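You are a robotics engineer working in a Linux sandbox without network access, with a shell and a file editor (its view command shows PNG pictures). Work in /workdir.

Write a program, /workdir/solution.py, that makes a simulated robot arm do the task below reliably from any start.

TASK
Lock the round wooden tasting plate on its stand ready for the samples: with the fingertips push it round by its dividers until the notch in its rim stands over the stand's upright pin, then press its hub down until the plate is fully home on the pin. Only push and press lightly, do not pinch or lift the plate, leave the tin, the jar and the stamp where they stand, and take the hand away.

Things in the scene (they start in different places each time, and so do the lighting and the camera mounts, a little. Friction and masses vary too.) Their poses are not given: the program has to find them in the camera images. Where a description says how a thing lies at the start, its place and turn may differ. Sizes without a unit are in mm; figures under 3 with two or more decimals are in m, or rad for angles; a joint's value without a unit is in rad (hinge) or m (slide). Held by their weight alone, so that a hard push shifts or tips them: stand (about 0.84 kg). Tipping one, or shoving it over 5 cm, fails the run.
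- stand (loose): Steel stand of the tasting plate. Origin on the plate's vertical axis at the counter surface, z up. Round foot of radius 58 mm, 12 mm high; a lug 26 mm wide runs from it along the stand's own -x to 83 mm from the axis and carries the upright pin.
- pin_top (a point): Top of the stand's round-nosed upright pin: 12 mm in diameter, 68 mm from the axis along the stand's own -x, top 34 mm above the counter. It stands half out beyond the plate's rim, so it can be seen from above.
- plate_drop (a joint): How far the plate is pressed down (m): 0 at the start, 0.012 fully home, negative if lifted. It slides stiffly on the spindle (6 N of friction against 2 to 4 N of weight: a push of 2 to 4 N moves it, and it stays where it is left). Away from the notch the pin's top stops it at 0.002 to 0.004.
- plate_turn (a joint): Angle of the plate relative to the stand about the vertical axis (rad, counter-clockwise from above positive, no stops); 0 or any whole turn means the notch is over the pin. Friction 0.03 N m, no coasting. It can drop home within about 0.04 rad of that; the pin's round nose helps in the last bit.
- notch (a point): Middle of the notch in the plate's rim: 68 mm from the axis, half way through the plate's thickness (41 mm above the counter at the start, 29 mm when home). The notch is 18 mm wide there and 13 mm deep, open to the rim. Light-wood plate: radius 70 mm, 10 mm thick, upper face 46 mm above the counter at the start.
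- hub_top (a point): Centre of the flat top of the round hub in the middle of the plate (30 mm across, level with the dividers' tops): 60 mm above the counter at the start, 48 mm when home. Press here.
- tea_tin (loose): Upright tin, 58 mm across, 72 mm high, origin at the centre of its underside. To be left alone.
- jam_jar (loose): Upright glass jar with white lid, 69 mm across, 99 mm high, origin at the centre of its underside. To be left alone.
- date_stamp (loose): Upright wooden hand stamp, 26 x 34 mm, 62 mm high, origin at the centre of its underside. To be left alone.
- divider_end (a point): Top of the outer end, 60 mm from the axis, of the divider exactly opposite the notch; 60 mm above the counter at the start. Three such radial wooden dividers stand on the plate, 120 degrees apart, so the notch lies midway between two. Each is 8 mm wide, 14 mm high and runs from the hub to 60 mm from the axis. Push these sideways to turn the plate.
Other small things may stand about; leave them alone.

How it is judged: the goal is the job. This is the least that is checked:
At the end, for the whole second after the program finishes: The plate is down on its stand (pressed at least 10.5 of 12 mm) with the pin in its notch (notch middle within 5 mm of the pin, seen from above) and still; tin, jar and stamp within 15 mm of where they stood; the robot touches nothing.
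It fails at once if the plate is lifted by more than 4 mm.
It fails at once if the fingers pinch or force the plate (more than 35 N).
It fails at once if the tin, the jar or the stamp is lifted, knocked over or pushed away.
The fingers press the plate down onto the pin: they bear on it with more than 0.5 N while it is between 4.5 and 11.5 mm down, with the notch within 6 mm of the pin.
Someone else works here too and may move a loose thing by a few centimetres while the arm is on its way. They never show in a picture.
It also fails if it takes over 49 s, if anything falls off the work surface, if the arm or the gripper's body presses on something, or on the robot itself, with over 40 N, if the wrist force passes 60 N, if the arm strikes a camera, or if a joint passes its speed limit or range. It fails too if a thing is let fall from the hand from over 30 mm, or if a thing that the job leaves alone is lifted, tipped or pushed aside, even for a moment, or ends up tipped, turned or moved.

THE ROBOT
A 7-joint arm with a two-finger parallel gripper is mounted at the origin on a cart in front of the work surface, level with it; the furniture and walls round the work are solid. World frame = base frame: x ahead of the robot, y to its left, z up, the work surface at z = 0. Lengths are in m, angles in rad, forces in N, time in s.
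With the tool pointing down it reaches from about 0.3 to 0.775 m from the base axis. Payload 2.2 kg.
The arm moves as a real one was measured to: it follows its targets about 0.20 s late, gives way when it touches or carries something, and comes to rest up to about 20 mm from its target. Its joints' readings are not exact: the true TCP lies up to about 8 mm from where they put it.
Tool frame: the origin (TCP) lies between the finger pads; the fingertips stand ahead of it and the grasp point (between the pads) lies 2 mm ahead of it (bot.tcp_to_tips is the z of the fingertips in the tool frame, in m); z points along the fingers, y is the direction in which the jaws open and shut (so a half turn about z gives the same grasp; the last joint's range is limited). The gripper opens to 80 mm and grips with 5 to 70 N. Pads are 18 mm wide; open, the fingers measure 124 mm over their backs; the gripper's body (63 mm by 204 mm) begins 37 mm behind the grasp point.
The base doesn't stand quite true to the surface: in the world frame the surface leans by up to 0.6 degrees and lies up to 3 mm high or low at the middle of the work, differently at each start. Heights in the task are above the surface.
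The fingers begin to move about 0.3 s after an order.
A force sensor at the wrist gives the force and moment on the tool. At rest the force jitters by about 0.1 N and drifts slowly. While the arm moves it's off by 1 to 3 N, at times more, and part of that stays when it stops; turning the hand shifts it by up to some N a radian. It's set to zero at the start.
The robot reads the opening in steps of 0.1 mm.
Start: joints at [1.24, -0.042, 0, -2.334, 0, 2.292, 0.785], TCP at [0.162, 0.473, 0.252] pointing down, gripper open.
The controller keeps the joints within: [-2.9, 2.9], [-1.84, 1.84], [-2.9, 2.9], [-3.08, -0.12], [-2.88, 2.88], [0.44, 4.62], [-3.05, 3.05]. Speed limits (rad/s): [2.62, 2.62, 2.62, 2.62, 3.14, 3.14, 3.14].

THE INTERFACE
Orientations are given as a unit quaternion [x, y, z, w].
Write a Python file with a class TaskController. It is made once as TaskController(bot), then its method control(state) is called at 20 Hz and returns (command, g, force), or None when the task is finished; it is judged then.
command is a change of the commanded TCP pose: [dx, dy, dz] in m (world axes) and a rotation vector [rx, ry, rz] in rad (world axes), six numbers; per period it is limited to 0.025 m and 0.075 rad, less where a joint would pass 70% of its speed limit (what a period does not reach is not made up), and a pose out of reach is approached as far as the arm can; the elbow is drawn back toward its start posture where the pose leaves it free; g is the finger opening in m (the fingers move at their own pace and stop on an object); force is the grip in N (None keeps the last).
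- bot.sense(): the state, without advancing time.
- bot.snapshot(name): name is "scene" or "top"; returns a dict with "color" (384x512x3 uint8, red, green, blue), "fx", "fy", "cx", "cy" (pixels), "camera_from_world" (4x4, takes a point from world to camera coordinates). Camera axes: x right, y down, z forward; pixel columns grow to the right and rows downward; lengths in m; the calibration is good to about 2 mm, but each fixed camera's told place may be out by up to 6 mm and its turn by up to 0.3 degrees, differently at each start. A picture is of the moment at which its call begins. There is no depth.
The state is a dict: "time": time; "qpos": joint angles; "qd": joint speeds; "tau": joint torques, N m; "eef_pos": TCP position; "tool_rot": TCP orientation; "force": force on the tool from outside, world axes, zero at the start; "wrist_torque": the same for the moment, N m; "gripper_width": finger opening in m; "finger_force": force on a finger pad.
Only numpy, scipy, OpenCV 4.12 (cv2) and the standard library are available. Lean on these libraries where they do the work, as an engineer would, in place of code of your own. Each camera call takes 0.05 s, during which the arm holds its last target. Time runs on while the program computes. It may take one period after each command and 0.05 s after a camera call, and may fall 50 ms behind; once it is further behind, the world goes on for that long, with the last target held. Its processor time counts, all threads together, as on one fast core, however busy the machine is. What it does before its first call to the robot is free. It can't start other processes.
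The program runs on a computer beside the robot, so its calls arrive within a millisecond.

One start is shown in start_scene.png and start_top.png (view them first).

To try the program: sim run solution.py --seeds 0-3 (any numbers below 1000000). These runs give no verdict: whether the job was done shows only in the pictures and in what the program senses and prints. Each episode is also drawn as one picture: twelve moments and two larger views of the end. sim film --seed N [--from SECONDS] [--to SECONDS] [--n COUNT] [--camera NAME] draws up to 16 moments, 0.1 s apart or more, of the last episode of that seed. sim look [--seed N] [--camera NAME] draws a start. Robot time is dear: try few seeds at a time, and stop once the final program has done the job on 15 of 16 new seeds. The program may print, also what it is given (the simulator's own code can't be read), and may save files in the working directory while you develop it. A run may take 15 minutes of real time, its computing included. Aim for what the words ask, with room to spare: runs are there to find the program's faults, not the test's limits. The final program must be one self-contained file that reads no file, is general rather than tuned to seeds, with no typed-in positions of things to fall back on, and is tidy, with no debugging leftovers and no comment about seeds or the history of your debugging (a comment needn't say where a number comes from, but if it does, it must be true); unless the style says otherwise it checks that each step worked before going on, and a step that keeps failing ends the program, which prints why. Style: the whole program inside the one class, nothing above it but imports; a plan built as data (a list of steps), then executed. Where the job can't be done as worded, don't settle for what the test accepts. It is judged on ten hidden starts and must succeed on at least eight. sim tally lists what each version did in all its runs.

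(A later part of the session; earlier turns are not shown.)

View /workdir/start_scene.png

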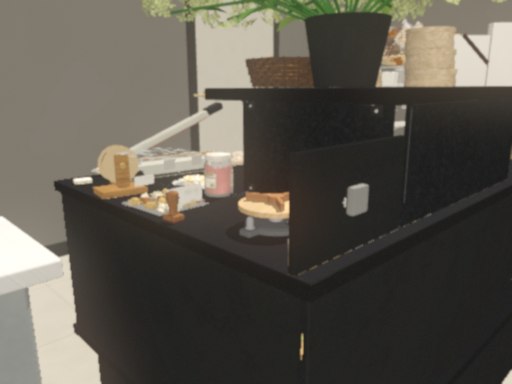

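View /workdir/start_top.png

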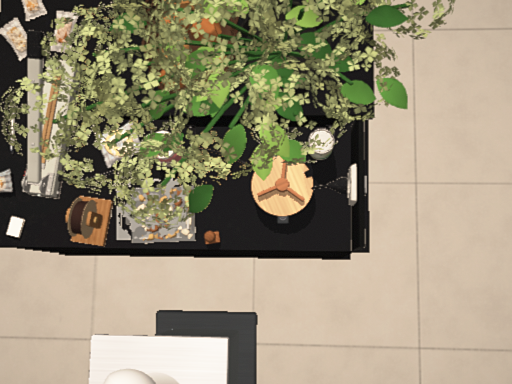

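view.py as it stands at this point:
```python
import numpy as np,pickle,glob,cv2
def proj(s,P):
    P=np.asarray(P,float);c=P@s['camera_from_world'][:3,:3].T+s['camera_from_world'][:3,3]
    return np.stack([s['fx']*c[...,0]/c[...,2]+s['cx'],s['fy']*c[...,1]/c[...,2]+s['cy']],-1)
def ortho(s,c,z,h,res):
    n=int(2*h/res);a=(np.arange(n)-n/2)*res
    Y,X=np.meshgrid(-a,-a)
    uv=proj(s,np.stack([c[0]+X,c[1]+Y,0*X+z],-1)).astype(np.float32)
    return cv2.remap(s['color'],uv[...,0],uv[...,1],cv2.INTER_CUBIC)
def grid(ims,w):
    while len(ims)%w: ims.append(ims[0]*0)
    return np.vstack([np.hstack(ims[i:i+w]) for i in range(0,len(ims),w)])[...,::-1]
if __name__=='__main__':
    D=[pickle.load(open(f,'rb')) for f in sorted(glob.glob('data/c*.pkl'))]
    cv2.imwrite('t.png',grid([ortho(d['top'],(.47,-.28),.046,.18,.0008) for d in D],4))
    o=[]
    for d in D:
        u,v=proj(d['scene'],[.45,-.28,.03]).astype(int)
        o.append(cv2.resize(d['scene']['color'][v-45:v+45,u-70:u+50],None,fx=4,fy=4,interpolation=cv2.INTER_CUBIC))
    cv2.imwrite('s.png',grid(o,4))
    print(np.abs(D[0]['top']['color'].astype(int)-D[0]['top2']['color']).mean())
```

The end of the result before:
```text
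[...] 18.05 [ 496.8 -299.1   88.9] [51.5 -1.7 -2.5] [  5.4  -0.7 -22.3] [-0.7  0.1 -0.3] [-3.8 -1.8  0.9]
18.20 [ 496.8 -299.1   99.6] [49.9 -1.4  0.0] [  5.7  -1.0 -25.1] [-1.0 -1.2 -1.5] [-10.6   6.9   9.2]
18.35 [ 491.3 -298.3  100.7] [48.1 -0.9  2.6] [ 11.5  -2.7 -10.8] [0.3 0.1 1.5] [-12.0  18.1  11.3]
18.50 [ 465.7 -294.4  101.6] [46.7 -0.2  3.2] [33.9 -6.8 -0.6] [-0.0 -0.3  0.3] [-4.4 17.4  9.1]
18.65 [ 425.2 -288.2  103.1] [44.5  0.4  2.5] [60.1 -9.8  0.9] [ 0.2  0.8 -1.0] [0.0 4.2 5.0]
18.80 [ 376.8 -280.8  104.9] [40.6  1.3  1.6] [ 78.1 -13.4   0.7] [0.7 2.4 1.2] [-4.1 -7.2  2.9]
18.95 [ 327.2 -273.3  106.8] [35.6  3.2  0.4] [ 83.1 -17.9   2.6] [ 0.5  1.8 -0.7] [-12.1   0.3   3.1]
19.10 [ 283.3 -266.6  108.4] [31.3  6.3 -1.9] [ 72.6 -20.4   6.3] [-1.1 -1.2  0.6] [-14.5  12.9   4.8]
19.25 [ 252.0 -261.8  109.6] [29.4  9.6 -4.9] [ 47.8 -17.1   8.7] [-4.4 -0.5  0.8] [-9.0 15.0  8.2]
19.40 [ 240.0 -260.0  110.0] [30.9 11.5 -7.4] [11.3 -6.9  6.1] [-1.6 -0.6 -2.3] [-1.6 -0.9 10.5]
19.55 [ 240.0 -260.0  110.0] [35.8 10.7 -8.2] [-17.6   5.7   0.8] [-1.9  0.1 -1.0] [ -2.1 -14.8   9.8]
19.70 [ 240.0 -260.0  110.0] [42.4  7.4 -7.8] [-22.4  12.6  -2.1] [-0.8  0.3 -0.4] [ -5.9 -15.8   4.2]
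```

```bash
cd /workdir; python3 -c "
import pickle,numpy as np
from view import *
np.set_printoptions(suppress=True,linewidth=200,precision=2,floatmode='fixed')
L,S=pickle.load(open('logs/exp.pkl','rb'));L=np.array(L)
for i in range(1,len(L)-1):
  l=L[i]
  if l[0]<6 and i%2==0: print('%.2f'%l[0],l[7:10],l[16:],(L[i+1,16:]-L[i-1,16:])/(L[i+1,0]-L[i-1,0]))
cv2.imwrite('t.png',grid([cv2.resize(s['color'][130:260,200:340],None,fx=4,fy=4,interpolation=cv2.INTER_CUBIC) for t,s in S]+[cv2.resize(S[3][0]['color'][110:240,210:350],None,fx=4,fy=4)],3))
"; sim film --seed 0 --from 4.3 --to 5.8 --n 16
```

View /workdir/t.png

```text
0.20 [0.16 0.47 0.25] [ 1.24 -0.04  0.00 -2.34  0.00  2.29  0.79] [-0.00  0.00 -0.00  0.00  0.00  0.00 -0.00]
0.30 [0.16 0.47 0.25] [ 1.24 -0.04 -0.00 -2.34 -0.00  2.29  0.79] [-0.00  0.00 -0.02 -0.00  0.00  0.00  0.00]
0.40 [0.16 0.47 0.25] [ 1.24 -0.04 -0.00 -2.34  0.00  2.29  0.78] [-0.04 -0.00 -0.07 -0.02  0.00 -0.00 -0.05]
0.50 [0.17 0.46 0.25] [ 1.23 -0.04 -0.01 -2.34 -0.00  2.29  0.77] [-0.12 -0.00 -0.14 -0.05 -0.00  0.00 -0.22]
0.60 [0.19 0.46 0.24] [ 1.21 -0.04 -0.03 -2.35 -0.00  2.29  0.74] [-0.20 -0.05 -0.20 -0.10 -0.04 -0.00 -0.35]
0.70 [0.21 0.44 0.24] [ 1.19 -0.05 -0.05 -2.36 -0.01  2.29  0.70] [-0.26 -0.12 -0.25 -0.16 -0.08  0.00 -0.45]
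0.80 [0.23 0.42 0.24] [ 1.16 -0.06 -0.08 -2.38 -0.02  2.29  0.65] [-0.31 -0.19 -0.29 -0.21 -0.12  0.00 -0.52]
0.90 [0.25 0.40 0.24] [ 1.13 -0.08 -0.11 -2.41 -0.03  2.29  0.60] [-0.36 -0.25 -0.33 -0.27 -0.16  0.03 -0.58]
1.00 [0.28 0.38 0.24] [ 1.09 -0.11 -0.15 -2.44 -0.05  2.30  0.54] [-0.40 -0.30 -0.35 -0.32 -0.20  0.05 -0.62]
1.10 [0.30 0.34 0.24] [ 1.05 -0.14 -0.18 -2.47 -0.07  2.30  0.47] [-0.45 -0.34 -0.37 -0.36 -0.25  0.05 -0.65]
1.20 [0.32 0.31 0.24] [ 1.00 -0.18 -0.22 -2.51 -0.10  2.31  0.41] [-0.50 -0.38 -0.38 -0.39 -0.30  0.06 -0.67]
1.30 [0.34 0.27 0.24] [ 0.95 -0.22 -0.26 -2.55 -0.13  2.31  0.34] [-0.55 -0.42 -0.38 -0.42 -0.35  0.05 -0.69]
1.40 [0.35 0.23 0.24] [ 0.89 -0.26 -0.30 -2.59 -0.17  2.32  0.27] [-0.61 -0.46 -0.38 -0.44 -0.39  0.04 -0.69]
1.50 [0.36 0.19 0.24] [ 0.83 -0.31 -0.33 -2.64 -0.21  2.32  0.20] [-0.67 -0.50 -0.37 -0.46 -0.42  0.03 -0.70]
1.60 [0.36 0.15 0.24] [ 0.76 -0.36 -0.37 -2.68 -0.25  2.32  0.13] [-0.73 -0.54 -0.35 -0.47 -0.45  0.02 -0.71]
1.70 [0.36 0.10 0.24] [ 0.68 -0.42 -0.40 -2.73 -0.30  2.33  0.06] [-0.76 -0.54 -0.35 -0.46 -0.46  0.04 -0.73]
1.80 [0.36 0.06 0.24] [ 0.61 -0.47 -0.44 -2.77 -0.34  2.33 -0.02] [-0.71 -0.41 -0.42 -0.35 -0.42  0.13 -0.78]
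1.90 [0.36 0.03 0.23] [ 0.54 -0.50 -0.49 -2.80 -0.38  2.35 -0.10] [-0.66 -0.24 -0.47 -0.24 -0.39  0.19 -0.80]
2.00 [ 0.36 -0.01  0.23] [ 0.47 -0.51 -0.54 -2.82 -0.42  2.37 -0.18] [-0.63 -0.10 -0.50 -0.17 -0.37  0.24 -0.81]
2.10 [ 0.35 -0.04  0.22] [ 0.41 -0.52 -0.59 -2.84 -0.46  2.40 -0.26] [-0.61 -0.01 -0.52 -0.14 -0.36  0.29 -0.80]
2.20 [ 0.35 -0.08  0.21] [ 0.35 -0.52 -0.64 -2.85 -0.49  2.43 -0.34] [-0.57  0.00 -0.56 -0.14 -0.36  0.32 -0.79]
2.30 [ 0.34 -0.11  0.21] [ 0.30 -0.52 -0.70 -2.86 -0.53  2.46 -0.42] [-0.54  0.04 -0.59 -0.14 -0.35  0.37 -0.78]
2.40 [ 0.33 -0.14  0.20] [ 0.25 -0.51 -0.76 -2.88 -0.56  2.50 -0.49] [-0.47  0.12 -0.62 -0.13 -0.31  0.43 -0.76]
2.50 [ 0.31 -0.16  0.19] [ 0.20 -0.49 -0.82 -2.89 -0.59  2.55 -0.57] [-0.38  0.21 -0.64 -0.11 -0.26  0.48 -0.74]
2.60 [ 0.30 -0.18  0.17] [ 0.17 -0.47 -0.89 -2.90 -0.61  2.60 -0.64] [-0.26  0.30 -0.67 -0.09 -0.18  0.53 -0.72]
2.70 [ 0.29 -0.20  0.16] [ 0.15 -0.43 -0.95 -2.91 -0.62  2.65 -0.71] [-0.11  0.36 -0.69 -0.06 -0.07  0.55 -0.70]
2.80 [ 0.27 -0.22  0.15] [ 0.15 -0.39 -1.02 -2.91 -0.63  2.71 -0.78] [-0.00  0.40 -0.68 -0.05 -0.00  0.56 -0.67]
2.90 [ 0.26 -0.23  0.14] [ 0.15 -0.35 -1.09 -2.92 -0.63  2.76 -0.84] [ 0.09  0.40 -0.68 -0.04  0.00  0.52 -0.60]
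3.00 [ 0.25 -0.24  0.13] [ 0.17 -0.32 -1.16 -2.92 -0.62  2.81 -0.90] [ 0.26  0.35 -0.67 -0.03  0.13  0.44 -0.54]
3.10 [ 0.24 -0.25  0.12] [ 0.20 -0.28 -1.22 -2.92 -0.60  2.85 -0.95] [ 0.33  0.28 -0.53 -0.01  0.21  0.31 -0.42]
3.20 [ 0.24 -0.25  0.12] [ 0.23 -0.26 -1.26 -2.92 -0.58  2.88 -0.98] [ 0.23  0.19 -0.28 -0.00  0.14  0.18 -0.21]
3.30 [ 0.24 -0.25  0.11] [ 0.24 -0.24 -1.28 -2.92 -0.57  2.89 -0.99] [ 0.10  0.11 -0.07  0.00  0.06  0.08 -0.05]
3.40 [ 0.24 -0.25  0.11] [ 0.25 -0.24 -1.28 -2.92 -0.57  2.89 -1.00] [ 0.04  0.06 -0.00  0.00  0.03  0.03 -0.01]
3.50 [ 0.24 -0.25  0.11] [ 0.25 -0.23 -1.28 -2.92 -0.57  2.89 -1.00] [ 0.01  0.02  0.00 -0.00  0.02  0.02 -0.01]
3.60 [ 0.24 -0.25  0.11] [ 0.25 -0.23 -1.28 -2.92 -0.57  2.90 -1.00] [-0.00  0.01 -0.00  0.00  0.02  0.01 -0.02]
3.70 [ 0.24 -0.25  0.11] [ 0.25 -0.23 -1.28 -2.92 -0.56  2.90 -1.00] [-0.00  0.00  0.00 -0.00  0.02  0.00 -0.02]
3.80 [ 0.24 -0.25  0.11] [ 0.25 -0.23 -1.28 -2.92 -0.56  2.90 -1.00] [ 0.02  0.01 -0.02  0.00  0.05  0.04 -0.05]
3.90 [ 0.24 -0.26  0.11] [ 0.26 -0.23 -1.29 -2.92 -0.55  2.90 -1.01] [ 0.08  0.04 -0.08 -0.00  0.08  0.08 -0.08]
4.00 [ 0.24 -0.26  0.11] [ 0.27 -0.22 -1.30 -2.92 -0.54  2.91 -1.02] [ 0.12  0.05 -0.11 -0.00  0.10  0.10 -0.09]
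4.10 [ 0.24 -0.26  0.11] [ 0.28 -0.22 -1.31 -2.92 -0.53  2.92 -1.03] [ 0.13  0.06 -0.11  0.00  0.10  0.09 -0.08]
4.20 [ 0.24 -0.26  0.11] [ 0.30 -0.21 -1.32 -2.92 -0.53  2.93 -1.04] [ 0.10  0.06 -0.07  0.00  0.08  0.07 -0.06]
4.40 [ 0.24 -0.26  0.11] [ 0.31 -0.20 -1.33 -2.92 -0.51  2.94 -1.04] [ 0.06  0.04 -0.04  0.00  0.05  0.04 -0.03]
4.50 [ 0.24 -0.26  0.11] [ 0.32 -0.20 -1.34 -2.92 -0.50  2.95 -1.05] [ 0.28  0.03 -0.18  0.01  0.26  0.06 -0.12]
4.60 [ 0.25 -0.26  0.11] [ 0.38 -0.19 -1.37 -2.92 -0.46  2.96 -1.07] [ 0.85  0.06 -0.57  0.09  0.63  0.08 -0.28]
4.70 [ 0.26 -0.26  0.11] [ 0.50 -0.18 -1.45 -2.90 -0.38  2.96 -1.10] [ 1.47  0.12 -1.01  0.19  0.75  0.05 -0.28]
4.80 [ 0.27 -0.25  0.10] [ 0.66 -0.17 -1.57 -2.88 -0.32  2.97 -1.12] [ 1.78  0.14 -1.31  0.25  0.47  0.02 -0.07]
4.90 [ 0.28 -0.25  0.10] [ 0.85 -0.16 -1.71 -2.85 -0.29  2.97 -1.12] [ 1.86  0.09 -1.49  0.28  0.10  0.00  0.10]
5.00 [ 0.29 -0.25  0.10] [ 1.03 -0.15 -1.87 -2.82 -0.29  2.97 -1.10] [ 1.86 -0.00 -1.56  0.34 -0.17 -0.00  0.41]
5.10 [ 0.31 -0.26  0.10] [ 1.22 -0.16 -2.02 -2.79 -0.33  2.97 -1.03] [ 1.82 -0.11 -1.50  0.45 -0.67 -0.02  0.88]
5.20 [ 0.34 -0.26  0.11] [ 1.39 -0.18 -2.16 -2.73 -0.42  2.96 -0.93] [ 1.56 -0.29 -1.16  0.61 -0.88 -0.20  1.14]
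5.30 [ 0.36 -0.25  0.11] [ 1.53 -0.21 -2.25 -2.66 -0.50  2.93 -0.81] [ 1.15 -0.42 -0.73  0.70 -0.76 -0.35  1.03]
5.40 [ 0.39 -0.25  0.11] [ 1.62 -0.26 -2.31 -2.59 -0.57  2.89 -0.72] [ 0.78 -0.49 -0.41  0.69 -0.59 -0.39  0.80]
5.50 [ 0.41 -0.25  0.11] [ 1.68 -0.31 -2.34 -2.53 -0.62  2.85 -0.65] [ 0.48 -0.49 -0.20  0.61 -0.46 -0.36  0.57]
5.60 [ 0.43 -0.25  0.11] [ 1.72 -0.36 -2.35 -2.47 -0.66  2.82 -0.61] [ 0.24 -0.45 -0.06  0.48 -0.36 -0.29  0.39]
5.70 [ 0.44 -0.25  0.11] [ 1.73 -0.40 -2.35 -2.43 -0.69  2.79 -0.58] [ 0.06 -0.35  0.00  0.31 -0.30 -0.18  0.25]
5.80 [ 0.45 -0.25  0.10] [ 1.73 -0.43 -2.35 -2.41 -0.72  2.78 -0.56] [-0.01 -0.24  0.00  0.17 -0.24 -0.10  0.16]
5.90 [ 0.45 -0.25  0.10] [ 1.73 -0.44 -2.35 -2.40 -0.74  2.77 -0.54] [-0.06 -0.16  0.03  0.09 -0.21 -0.07  0.14]
picture: /workdir/pics/part_0_0.png
```

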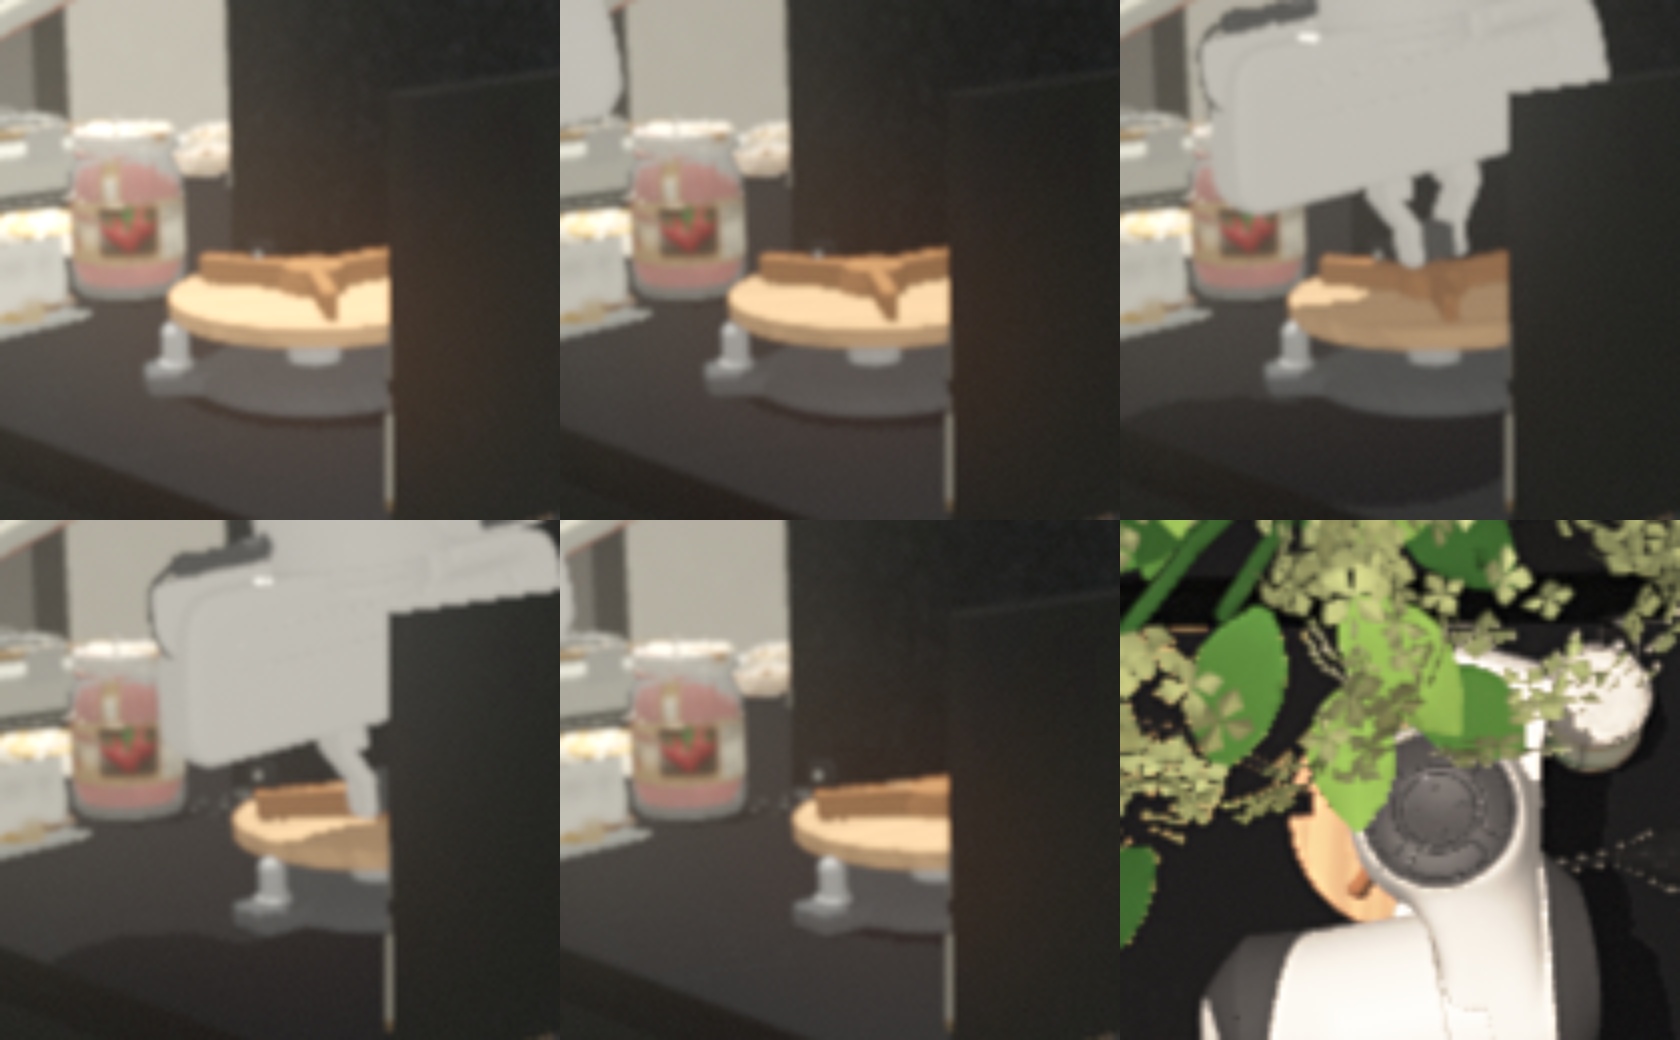

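```bash
cd /workdir; sim film --seed 0 --from 8.5 --to 14.5 --n 16
```

```text
picture: /workdir/pics/part_1_0.png
```

View /workdir/pics/part_1_0.png

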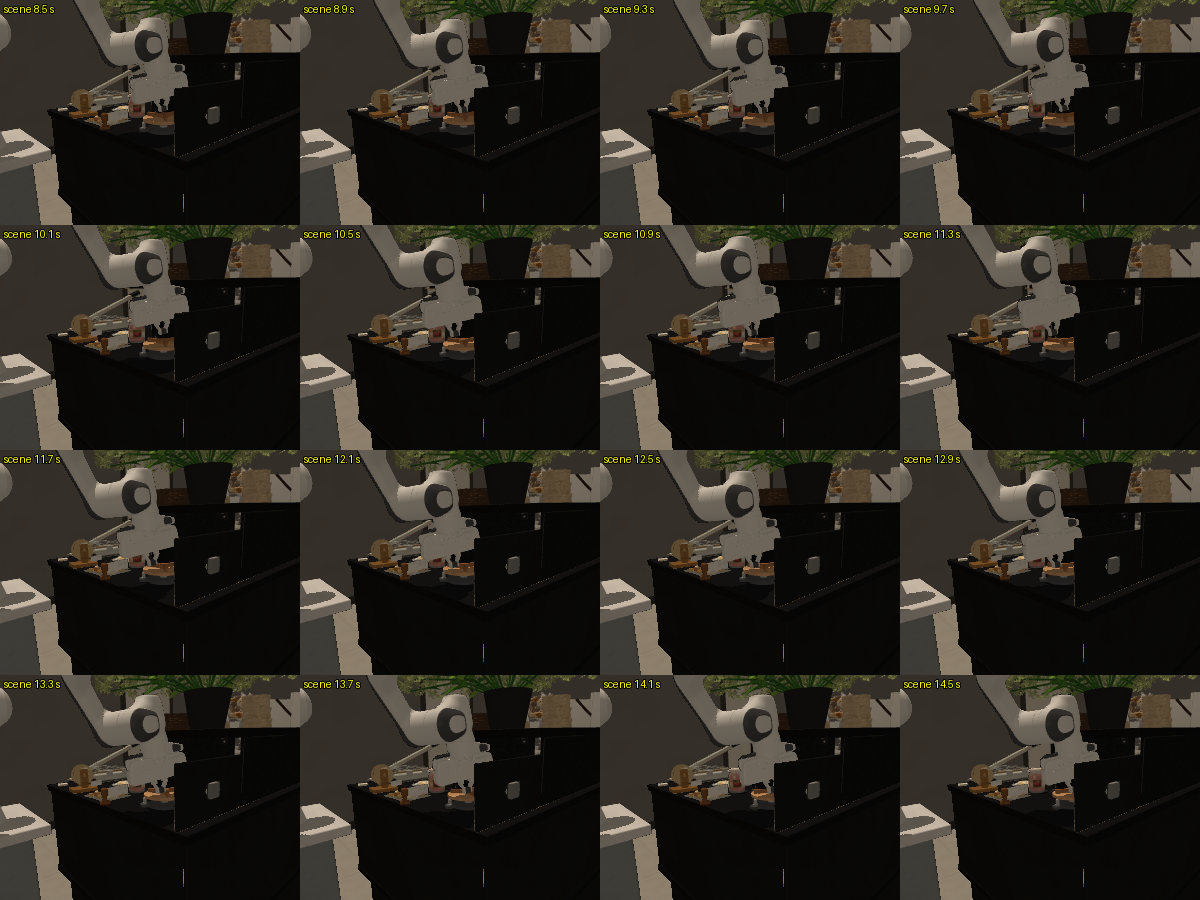

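```bash
cd /workdir; cat > kin.py <<'E'
import numpy as np,pickle
from scipy.spatial.transform import Rotation as Rot
np.set_printoptions(suppress=True,linewidth=200,precision=2,floatmode='fixed')
DH=[(0,.333,0),(0,0,-1),(0,.316,1),(.0825,0,1),(-.0825,.384,-1),(0,0,1),(.088,0,1)]
def fk(q):
    T=np.eye(4);Z=[];O=[]
    for (a,d,s),t in zip(DH,q):
        al=s*np.pi/2;ca,sa,c,sn=np.cos(al),np.sin(al),np.cos(t),np.sin(t)
        T=T@np.array([[c,-sn,0,a],[sn*ca,c*ca,-sa,-d*sa],[sn*sa,c*sa,ca,d*ca],[0,0,0,1]]);Z.append(T[:3,2]);O.append(T[:3,3])
    p=T[:3,3]+T[:3,2]*.2104;R=T[:3,:3]@Rot.from_euler('z',-np.pi/4).as_matrix()
    return p,R,np.array([np.r_[np.cross(z,p-o),z] for z,o in zip(Z,O)]).T,O
q0=np.array([1.24,-.042,0,-2.334,0,2.292,.785]);lim=np.array([2.62]*4+[3.14]*3)
def step(q,p,R,k):
    a,Ra,J,_=fk(q);Jp=np.linalg.pinv(J);n=q+k*(np.eye(7)-Jp@J)@(q0-q)
    for _ in range(2):
        a,Ra,J,_=fk(n);n=n+np.linalg.pinv(J)@np.r_[p-a,Rot.from_matrix(R@Ra.T).as_rotvec()]
    return n
RW=lambda yaw,tilt=8:(Rot.from_euler('z',yaw,degrees=True)*Rot.from_euler('y',-tilt,degrees=True)*Rot.from_matrix([[0,1,0],[1,0,0],[0,0,-1]]))
if __name__=='__main__':
    L,S=pickle.load(open('logs/exp.pkl','rb'));L=np.array(L)
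    print(fk(L[0,16:])[0]*1e3,L[0,7:10]*1e3)
    for l in L[::15]:print('%.2f'%l[0],l[7:10],l[16:],fk(l[16:])[3][3])
    for k in (0,.01,.02,.05,.1,.2):
        q=L[0,16:];e=[]
        for l in L:
            p,R,_,_=fk(l[16:]);q=step(q,p,R,k);e.append(abs(q-l[16:]).max())
        print(k,np.array(e)[::25])
E
python3 kin.py
```

```text
[161.67 470.78 245.27] [161.68 470.80 247.47]
0.00 [0.16 0.47 0.25] [ 1.24 -0.04  0.00 -2.34 -0.00  2.29  0.79] [0.02 0.07 0.65]
0.85 [0.24 0.41 0.24] [ 1.15 -0.07 -0.10 -2.39 -0.02  2.29  0.63] [0.03 0.05 0.65]
1.60 [0.36 0.15 0.24] [ 0.76 -0.36 -0.37 -2.68 -0.25  2.32  0.13] [-0.01 -0.05  0.66]
2.35 [ 0.33 -0.12  0.20] [ 0.27 -0.51 -0.73 -2.87 -0.55  2.48 -0.45] [-0.08 -0.08  0.64]
3.10 [ 0.24 -0.25  0.12] [ 0.20 -0.28 -1.22 -2.92 -0.60  2.85 -0.95] [-0.04 -0.09  0.64]
3.85 [ 0.24 -0.25  0.11] [ 0.26 -0.23 -1.28 -2.92 -0.56  2.90 -1.01] [-0.03 -0.09  0.65]
4.70 [ 0.26 -0.26  0.11] [ 0.50 -0.18 -1.45 -2.90 -0.38  2.96 -1.10] [-0.00 -0.09  0.65]
5.45 [ 0.40 -0.25  0.11] [ 1.66 -0.28 -2.32 -2.56 -0.60  2.87 -0.69] [ 0.07 -0.14  0.62]
6.20 [ 0.45 -0.25  0.10] [ 1.70 -0.48 -2.32 -2.38 -0.80  2.75 -0.50] [ 0.09 -0.19  0.59]
6.95 [ 0.50 -0.25  0.09] [ 1.75 -0.64 -2.27 -2.20 -0.91  2.60 -0.39] [ 0.10 -0.22  0.55]
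7.70 [ 0.51 -0.25  0.09] [ 1.72 -0.69 -2.23 -2.18 -0.98  2.57 -0.34] [ 0.10 -0.23  0.54]
8.45 [ 0.50 -0.25  0.08] [ 1.69 -0.73 -2.22 -2.18 -1.05  2.55 -0.30] [ 0.10 -0.24  0.53]
9.25 [ 0.50 -0.25  0.07] [ 1.68 -0.77 -2.21 -2.17 -1.10  2.54 -0.27] [ 0.09 -0.25  0.53]
10.00 [ 0.50 -0.26  0.09] [ 1.62 -0.78 -2.14 -2.17 -1.11  2.50 -0.27] [ 0.08 -0.25  0.53]
10.75 [ 0.45 -0.26  0.09] [ 1.46 -0.73 -2.08 -2.31 -1.12  2.52 -0.30] [ 0.04 -0.25  0.54]
11.50 [ 0.45 -0.26  0.09] [ 1.47 -0.72 -2.09 -2.31 -1.17  2.54 -0.28] [ 0.05 -0.25  0.54]
12.25 [ 0.46 -0.26  0.07] [ 1.51 -0.78 -2.14 -2.28 -1.22  2.55 -0.24] [ 0.05 -0.26  0.53]
13.00 [ 0.46 -0.27  0.07] [ 1.51 -0.79 -2.14 -2.25 -1.22  2.54 -0.24] [ 0.05 -0.26  0.52]
13.75 [ 0.48 -0.30  0.07] [ 1.53 -0.86 -2.14 -2.15 -1.21  2.47 -0.32] [ 0.06 -0.27  0.50]
14.50 [ 0.50 -0.30  0.07] [ 1.58 -0.91 -2.15 -2.07 -1.18  2.43 -0.34] [ 0.07 -0.28  0.49]
15.25 [ 0.50 -0.30  0.07] [ 1.58 -0.91 -2.15 -2.07 -1.18  2.43 -0.34] [ 0.07 -0.28  0.49]
16.10 [ 0.50 -0.30  0.07] [ 1.59 -0.91 -2.15 -2.07 -1.18  2.43 -0.34] [ 0.07 -0.28  0.49]
16.85 [ 0.50 -0.30  0.07] [ 1.59 -0.91 -2.15 -2.07 -1.18  2.43 -0.34] [ 0.07 -0.28  0.49]
17.60 [ 0.50 -0.30  0.07] [ 1.59 -0.91 -2.15 -2.07 -1.18  2.43 -0.34] [ 0.07 -0.28  0.49]
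18.35 [ 0.50 -0.30  0.09] [ 1.54 -0.88 -2.09 -2.09 -1.14  2.43 -0.36] [ 0.06 -0.27  0.50]
19.10 [ 0.36 -0.29  0.11] [ 1.01 -0.65 -1.86 -2.53 -1.12  2.57 -0.46] [-0.05 -0.22  0.57]
0 [0.00 0.03 0.14 0.28 0.34 0.02 0.10 0.17 0.24 0.26 0.27 0.28 0.27 0.27 0.27 0.40]
0.01 [0.00 0.03 0.14 0.26 0.35 0.14 0.10 0.09 0.07 0.08 0.08 0.07 0.08 0.09 0.09 0.13]
0.02 [0.00 0.03 0.14 0.25 0.36 0.22 0.19 0.17 0.13 0.12 0.11 0.09 0.10 0.10 0.10 0.12]
0.05 [0.00 0.03 0.14 0.23 0.40 0.34 0.26 0.20 0.14 0.12 0.11 0.09 0.10 0.10 0.10 0.10]
0.1 [0.00 0.04 0.13 0.21 0.50 0.38 0.27 0.20 0.14 0.11 0.12 0.10 0.10 0.10 0.10 0.07]
0.2 [0.00 0.04 0.12 0.21 0.62 0.39 0.27 0.20 0.14 0.12 0.12 0.10 0.10 0.10 0.10 0.05]
```

```bash
cd /workdir; cat > v6.py <<'E'
from view import *
D=[pickle.load(open(f,'rb')) for f in sorted(glob.glob('data/*.pkl'))]
def avg(cam,f):
    o=0
    for d in D:
        uv=proj(d[cam],f).astype(np.float32);o=o+cv2.remap(d[cam]['color'],uv[...,0],uv[...,1],1).astype(float)
    return (np.clip(o/len(D)/90,0,1)*255).astype(np.uint8)
def g(im):
    im=im.copy();im[::50,::4]=(255,0,0);im[::4,::50]=(255,0,0);return im
a=np.arange(600)*.0005;U,V=np.meshgrid(a,a)
ims=[g(avg('top',np.stack([.7-V,-.2-U,0*U+z],-1))) for z in (0,.1,.25)]
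ims+=[g(avg('scene',np.stack([x+0*U,y-U*k,.3-V],-1))) for x,y,k in ((.595,.1,2),(.64,.1,2))]+[g(avg('scene',np.stack([.45+U,0*U-.445,.3-V],-1)))]
cv2.imwrite('t.png',grid(ims,3))
E
python3 v6.py
cat > clr.py <<'E'
from kin import *
import itertools
def hand():
    P=[]
    for y in np.linspace(-.102,.102,13):
        w=.032 if abs(y)<.07 else .026
        P+=[(x,y,-h) for x in(-w,0,w) for h in(.046,.08,.114)]
    P+=[(x,y,-h) for x in(-.022,.022) for y in (.06,.088) for h in(.121,.14,.158)]
    P+=[(.047*np.cos(a),.047*np.sin(a),-h) for a in np.arange(12)*np.pi/6 for h in(.12,.16,.18,.2)]
    return np.array(P)
H=hand()
def box(P,lo,hi):
    d=np.maximum(np.array(lo)-P,P-np.array(hi));return (np.linalg.norm(np.maximum(d,0),axis=-1)+np.minimum(d.max(-1),0)).min()
OB=dict(wall=([.64,-1,0],[1,1,.25]),shelf=([.592,-1,.229],[1,1,.25]),panel=([.35,-1,0],[1,-.432,.17]),socket=([.44,-1,.05],[.52,-.413,.125]),plug=([.465,-1,.06],[.51,-.378,.1]),stamp=([.33,-.165,0],[.425,-.05,.062]),tin=([.51,-.42,0],[.63,-.26,.072]))
def clear(c,yaw,tilt,w0=180,W=100):
    Q=RW(yaw,tilt).apply(H);T=[(c[0]+.004,c[1],z) for z in(.048,.065,.08)]+[(c[0]+.047*np.cos(a),c[1]+.047*np.sin(a),z) for a in np.radians(w0+np.linspace(-W,W,9)) for z in(.052,.075)]
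    P=(np.array(T)[:,None]+Q).reshape(-1,3);r={k:box(P,*b) for k,b in OB.items()}
    r['jar']=min(np.maximum(np.hypot(P[:,0]-x,P[:,1]-y)-.035,P[:,2]-.099).min() for x in(.55,.58) for y in(-.125,-.1,-.07) if np.hypot(x-c[0],y-c[1])>.115)
    k=min(r,key=r.get);return round(r[k]*1e3),k
if __name__=='__main__':
  for x in(.42,.47,.5,.53):
    for y in(-.16,-.2,-.24,-.28,-.31):
        b=sorted(((clear((x,y),a,t,w,W),a,t,w) for a in range(-60,31,10) for t in(6,10,14,18,22) for w,W in((160,85),(180,85),(200,85))),reverse=True)
        print(x,y,b[:3],clear((x,y),-15,12,180,85))
E
python3 clr.py
```

View /workdir/t.png

```text
0.42 -0.16 [((21, 'stamp'), -30, 6, 200), ((21, 'stamp'), -40, 6, 200), ((21, 'stamp'), -50, 6, 200)] (11, 'stamp')
0.42 -0.2 [((22, 'stamp'), 30, 14, 200), ((21, 'stamp'), -20, 6, 200), ((21, 'stamp'), -30, 6, 200)] (11, 'stamp')
0.42 -0.24 [((36, 'stamp'), 30, 14, 200), ((36, 'stamp'), 30, 10, 200), ((35, 'stamp'), 30, 18, 200)] (17, 'stamp')
0.42 -0.28 [((45, 'jar'), 20, 22, 160), ((40, 'plug'), 10, 22, 160), ((40, 'jar'), 20, 18, 160)] (13, 'plug')
0.42 -0.31 [((27, 'plug'), 0, 22, 160), ((25, 'plug'), 10, 22, 160), ((22, 'plug'), 0, 18, 160)] (8, 'socket')
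0.47 -0.16 [((21, 'stamp'), -50, 6, 200), ((21, 'stamp'), -60, 6, 200), ((21, 'stamp'), -60, 6, 180)] (9, 'jar')
0.47 -0.2 [((21, 'stamp'), -30, 6, 200), ((21, 'stamp'), -40, 6, 200), ((21, 'stamp'), -40, 6, 180)] (10, 'stamp')
0.47 -0.24 [((27, 'jar'), 30, 22, 200), ((27, 'jar'), 30, 22, 180), ((27, 'jar'), 20, 22, 200)] (14, 'stamp')
0.47 -0.28 [((26, 'plug'), 20, 18, 160), ((26, 'plug'), 10, 22, 160), ((25, 'tin'), 10, 6, 160)] (12, 'plug')
0.47 -0.31 [((12, 'socket'), -20, 22, 160), ((10, 'plug'), -10, 22, 160), ((8, 'socket'), -20, 18, 160)] (1, 'plug')
0.5 -0.16 [((21, 'stamp'), -50, 6, 180), ((21, 'stamp'), -60, 6, 200), ((21, 'stamp'), -60, 6, 180)] (9, 'jar')
0.5 -0.2 [((21, 'stamp'), -50, 6, 180), ((21, 'stamp'), -60, 6, 200), ((21, 'stamp'), -60, 6, 180)] (10, 'stamp')
0.5 -0.24 [((21, 'jar'), 20, 22, 200), ((19, 'tin'), 30, 22, 200), ((18, 'shelf'), -40, 6, 180)] (13, 'jar')
0.5 -0.28 [((23, 'shelf'), 0, 18, 160), ((23, 'plug'), 0, 22, 160), ((23, 'plug'), -10, 22, 160)] (15, 'plug')
0.5 -0.31 [((2, 'socket'), -40, 22, 160), ((2, 'plug'), -30, 22, 160), ((1, 'socket'), -50, 22, 160)] (-3, 'plug')
Traceback (most recent call last):
  File "/workdir/clr.py", line 23, in <module>
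    b=sorted(((clear((x,y),a,t,w,W),a,t,w) for a in range(-60,31,10) for t in(6,10,14,18,22) for w,W in((160,85),(180,85),(200,85))),reverse=True)
  File "/workdir/clr.py", line 23, in <genexpr>
    b=sorted(((clear((x,y),a,t,w,W),a,t,w) for a in range(-60,31,10) for t in(6,10,14,18,22) for w,W in((160,85),(180,85),(200,85))),reverse=True)
               ~~~~~^^^^^^^^^^^^^^^
  File "/workdir/clr.py", line 18, in clear
    r['jar']=min(np.maximum(np.hypot(P[:,0]-x,P[:,1]-y)-.035,P[:,2]-.099).min() for x in(.55,.58) for y in(-.125,-.1,-.07) if np.hypot(x-c[0],y-c[1])>.115)
             ~~~^^^^^^^^^^^^^^^^^^^^^^^^^^^^^^^^^^^^^^^^^^^^^^^^^^^^^^^^^^^^^^^^^^^^^^^^^^^^^^^^^^^^^^^^^^^^^^^^^^^^^^^^^^^^^^^^^^^^^^^^^^^^^^^^^^^^^^^^^^^
ValueError: min() iterable argument is empty
```

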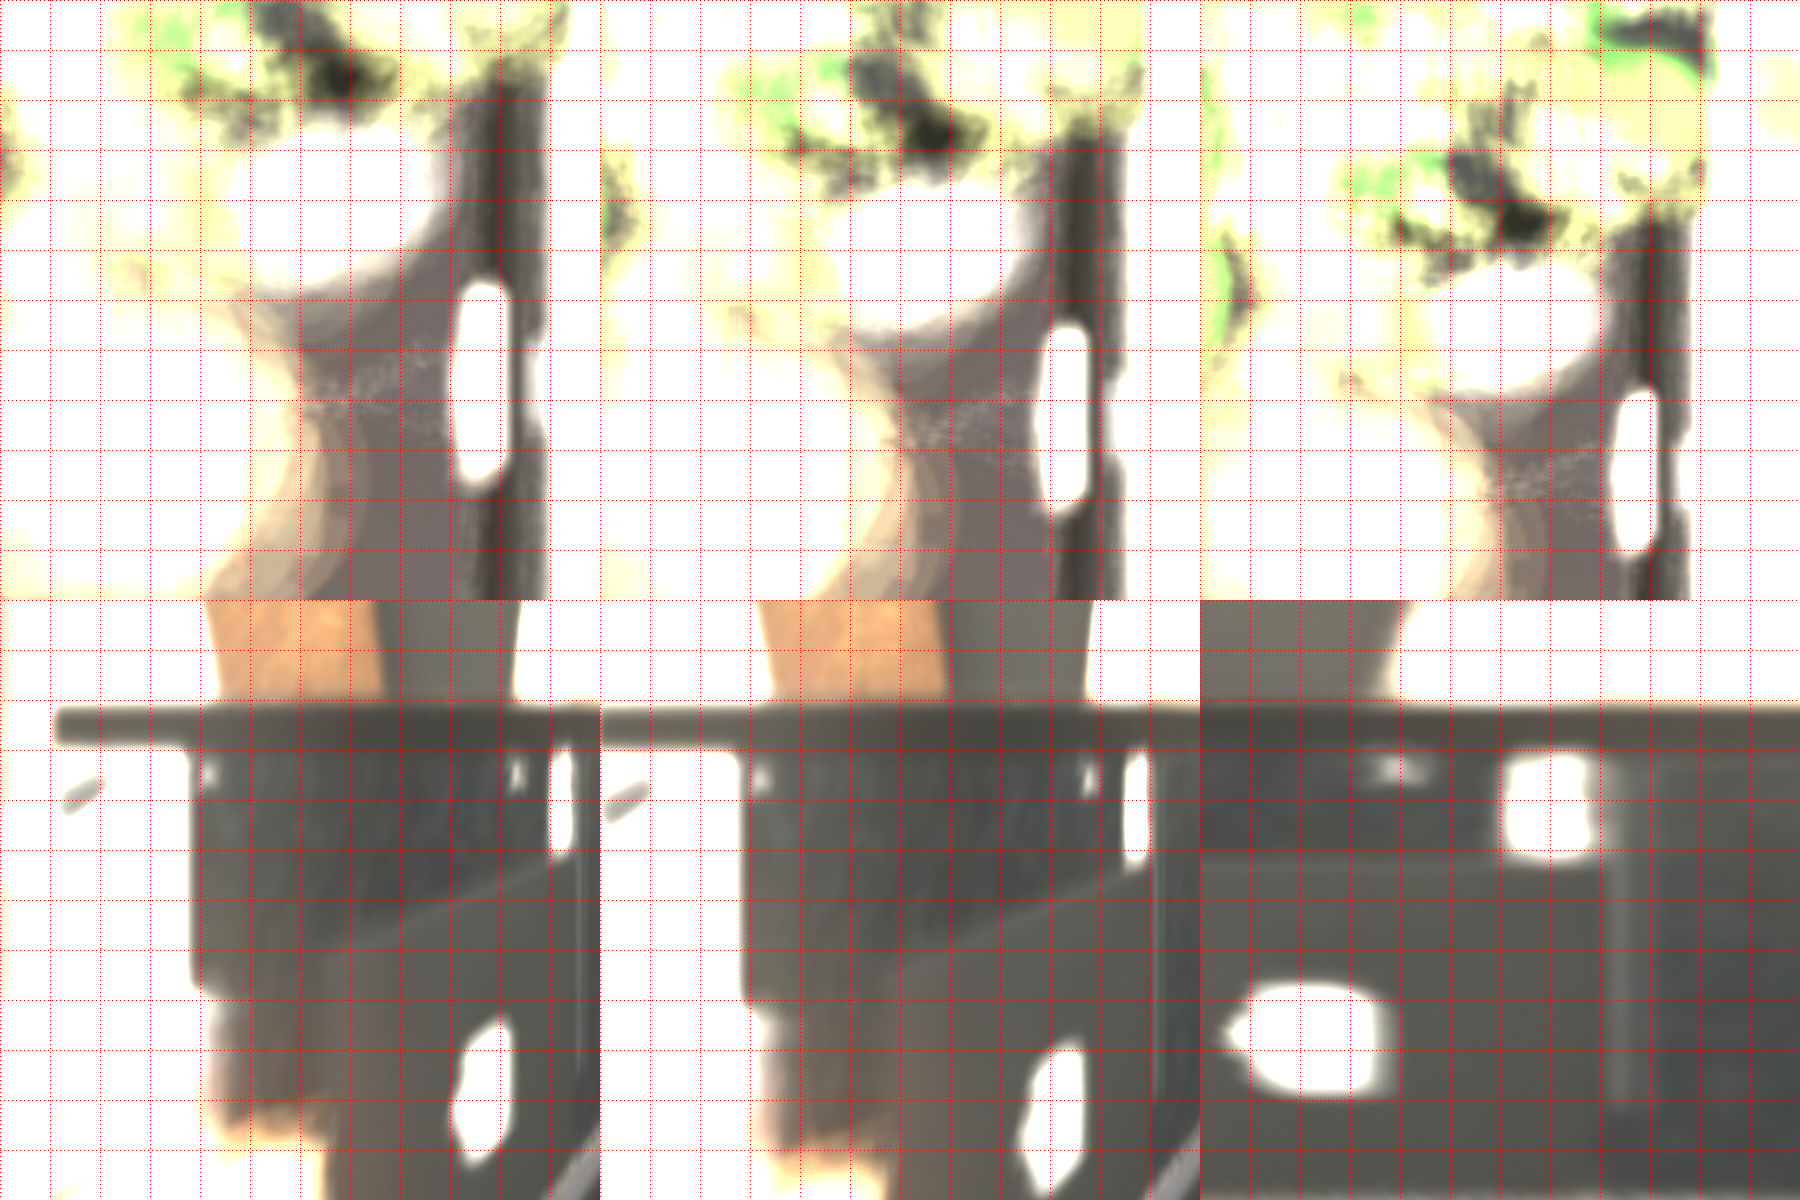

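```bash
cd /workdir; sed -i 's/wall=(\[.64,/wall=([.645,/; s/shelf=(\[.592,-1,.229\]/shelf=([.594,-1,.227]/; s/\[.52,-.413,.125\]/[.535,-.417,.125]/; s/for x in(.55,.58) for y in(-.125,-.1,-.07)/for x in(.55,.58) for y in(-.125,-.1,-.07,-.02)/' clr.py; cat > c2.py <<'E'
from clr import *
for t in (8,12):
  print('tilt',t,list(range(-60,21,10)))
  for x,y in [(.43,-.19),(.43,-.25),(.43,-.3),(.46,-.18),(.46,-.31),(.49,-.16),(.49,-.22),(.49,-.29),(.51,-.25),(.53,-.19),(.53,-.23),(.52,-.28)]:
    w=np.interp(y,[-.3,-.18],[160,195])
    print(x,y,' '.join('%3d %-6s'%clear((x,y),a,t,w,85) for a in range(-60,21,10)))
E
python3 c2.py
```

```text
tilt 8 [-60, -50, -40, -30, -20, -10, 0, 10, 20]
0.43 -0.19  17 stamp   17 stamp   17 stamp   17 stamp   13 jar     13 jar      9 jar      9 jar      9 jar   
0.43 -0.25  12 plug    12 plug    12 plug    17 plug    21 stamp   21 stamp   23 jar     13 jar     13 jar   
0.43 -0.3  -8 socket -11 socket  -6 socket   5 socket   9 plug     7 plug     8 plug    14 plug    21 plug  
0.46 -0.18  17 stamp   17 stamp   17 stamp   17 stamp   10 jar      8 jar      9 jar      8 jar      6 jar   
0.46 -0.31 -16 socket -13 socket -13 socket  -5 socket   5 plug     4 plug     2 plug     2 plug     4 plug  
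0.49 -0.16  17 stamp   17 stamp   17 stamp   17 stamp   17 stamp   10 jar     10 jar     10 jar      9 jar   
0.49 -0.22  17 stamp   17 stamp   17 stamp   17 stamp   14 jar      8 jar      8 jar      8 jar      8 jar   
0.49 -0.29 -11 socket  -6 socket   3 socket   4 plug     5 plug     7 plug    12 plug    12 plug     7 plug  
0.51 -0.25   7 jar     14 jar     14 shelf   10 shelf    9 shelf   10 shelf   11 jar      6 jar      6 jar   
0.53 -0.19   1 jar     -1 shelf   -6 shelf   -7 shelf   -7 shelf   -7 shelf   -6 shelf   -7 shelf   -7 shelf 
0.53 -0.23  -4 jar      0 shelf   -4 shelf   -7 shelf   -7 shelf   -7 shelf   -5 shelf   -7 shelf   -7 shelf 
0.52 -0.28  -2 socket   5 plug     1 shelf   -1 shelf   -2 shelf   -1 shelf    1 shelf   -1 shelf   -2 shelf 
tilt 12 [-60, -50, -40, -30, -20, -10, 0, 10, 20]
0.43 -0.19  10 stamp   10 stamp   10 stamp   10 stamp   10 stamp   10 stamp   11 stamp   15 jar     15 jar   
0.43 -0.25  10 stamp   10 stamp   10 stamp   13 stamp   14 stamp   14 stamp   20 stamp   19 jar     19 jar   
0.43 -0.3  -4 socket  -7 socket  -3 socket   7 socket  15 plug    12 plug    12 plug    16 plug    21 plug  
0.46 -0.18  10 stamp   10 stamp   10 stamp   10 stamp   10 stamp   10 stamp   10 stamp   12 jar     12 jar   
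0.46 -0.31 -12 panel   -9 socket  -7 socket  -3 socket   8 plug     8 plug     4 plug     4 plug     5 plug  
0.49 -0.16  10 stamp   10 stamp   10 stamp   10 stamp   10 stamp   10 stamp   10 stamp   10 stamp   13 stamp 
0.49 -0.22  10 stamp   10 stamp   10 stamp   10 stamp   10 stamp   12 jar     12 jar     12 jar     12 jar   
0.49 -0.29  -7 socket  -2 socket   6 socket   6 plug     7 plug    10 plug    12 plug    11 plug     8 plug  
0.51 -0.25   7 jar     14 stamp   14 stamp   14 stamp   14 stamp   14 stamp   11 jar      9 jar      9 jar   
0.53 -0.19   0 jar      5 shelf    0 shelf   -2 shelf   -3 shelf   -2 shelf    1 shelf   -2 shelf   -3 shelf 
0.53 -0.23  -4 jar      6 jar      2 shelf    0 shelf   -1 shelf    0 shelf    3 shelf    0 shelf   -1 shelf 
0.52 -0.28   1 socket   8 plug     9 shelf    6 shelf    5 shelf    7 shelf   10 shelf    7 shelf    5 shelf
```

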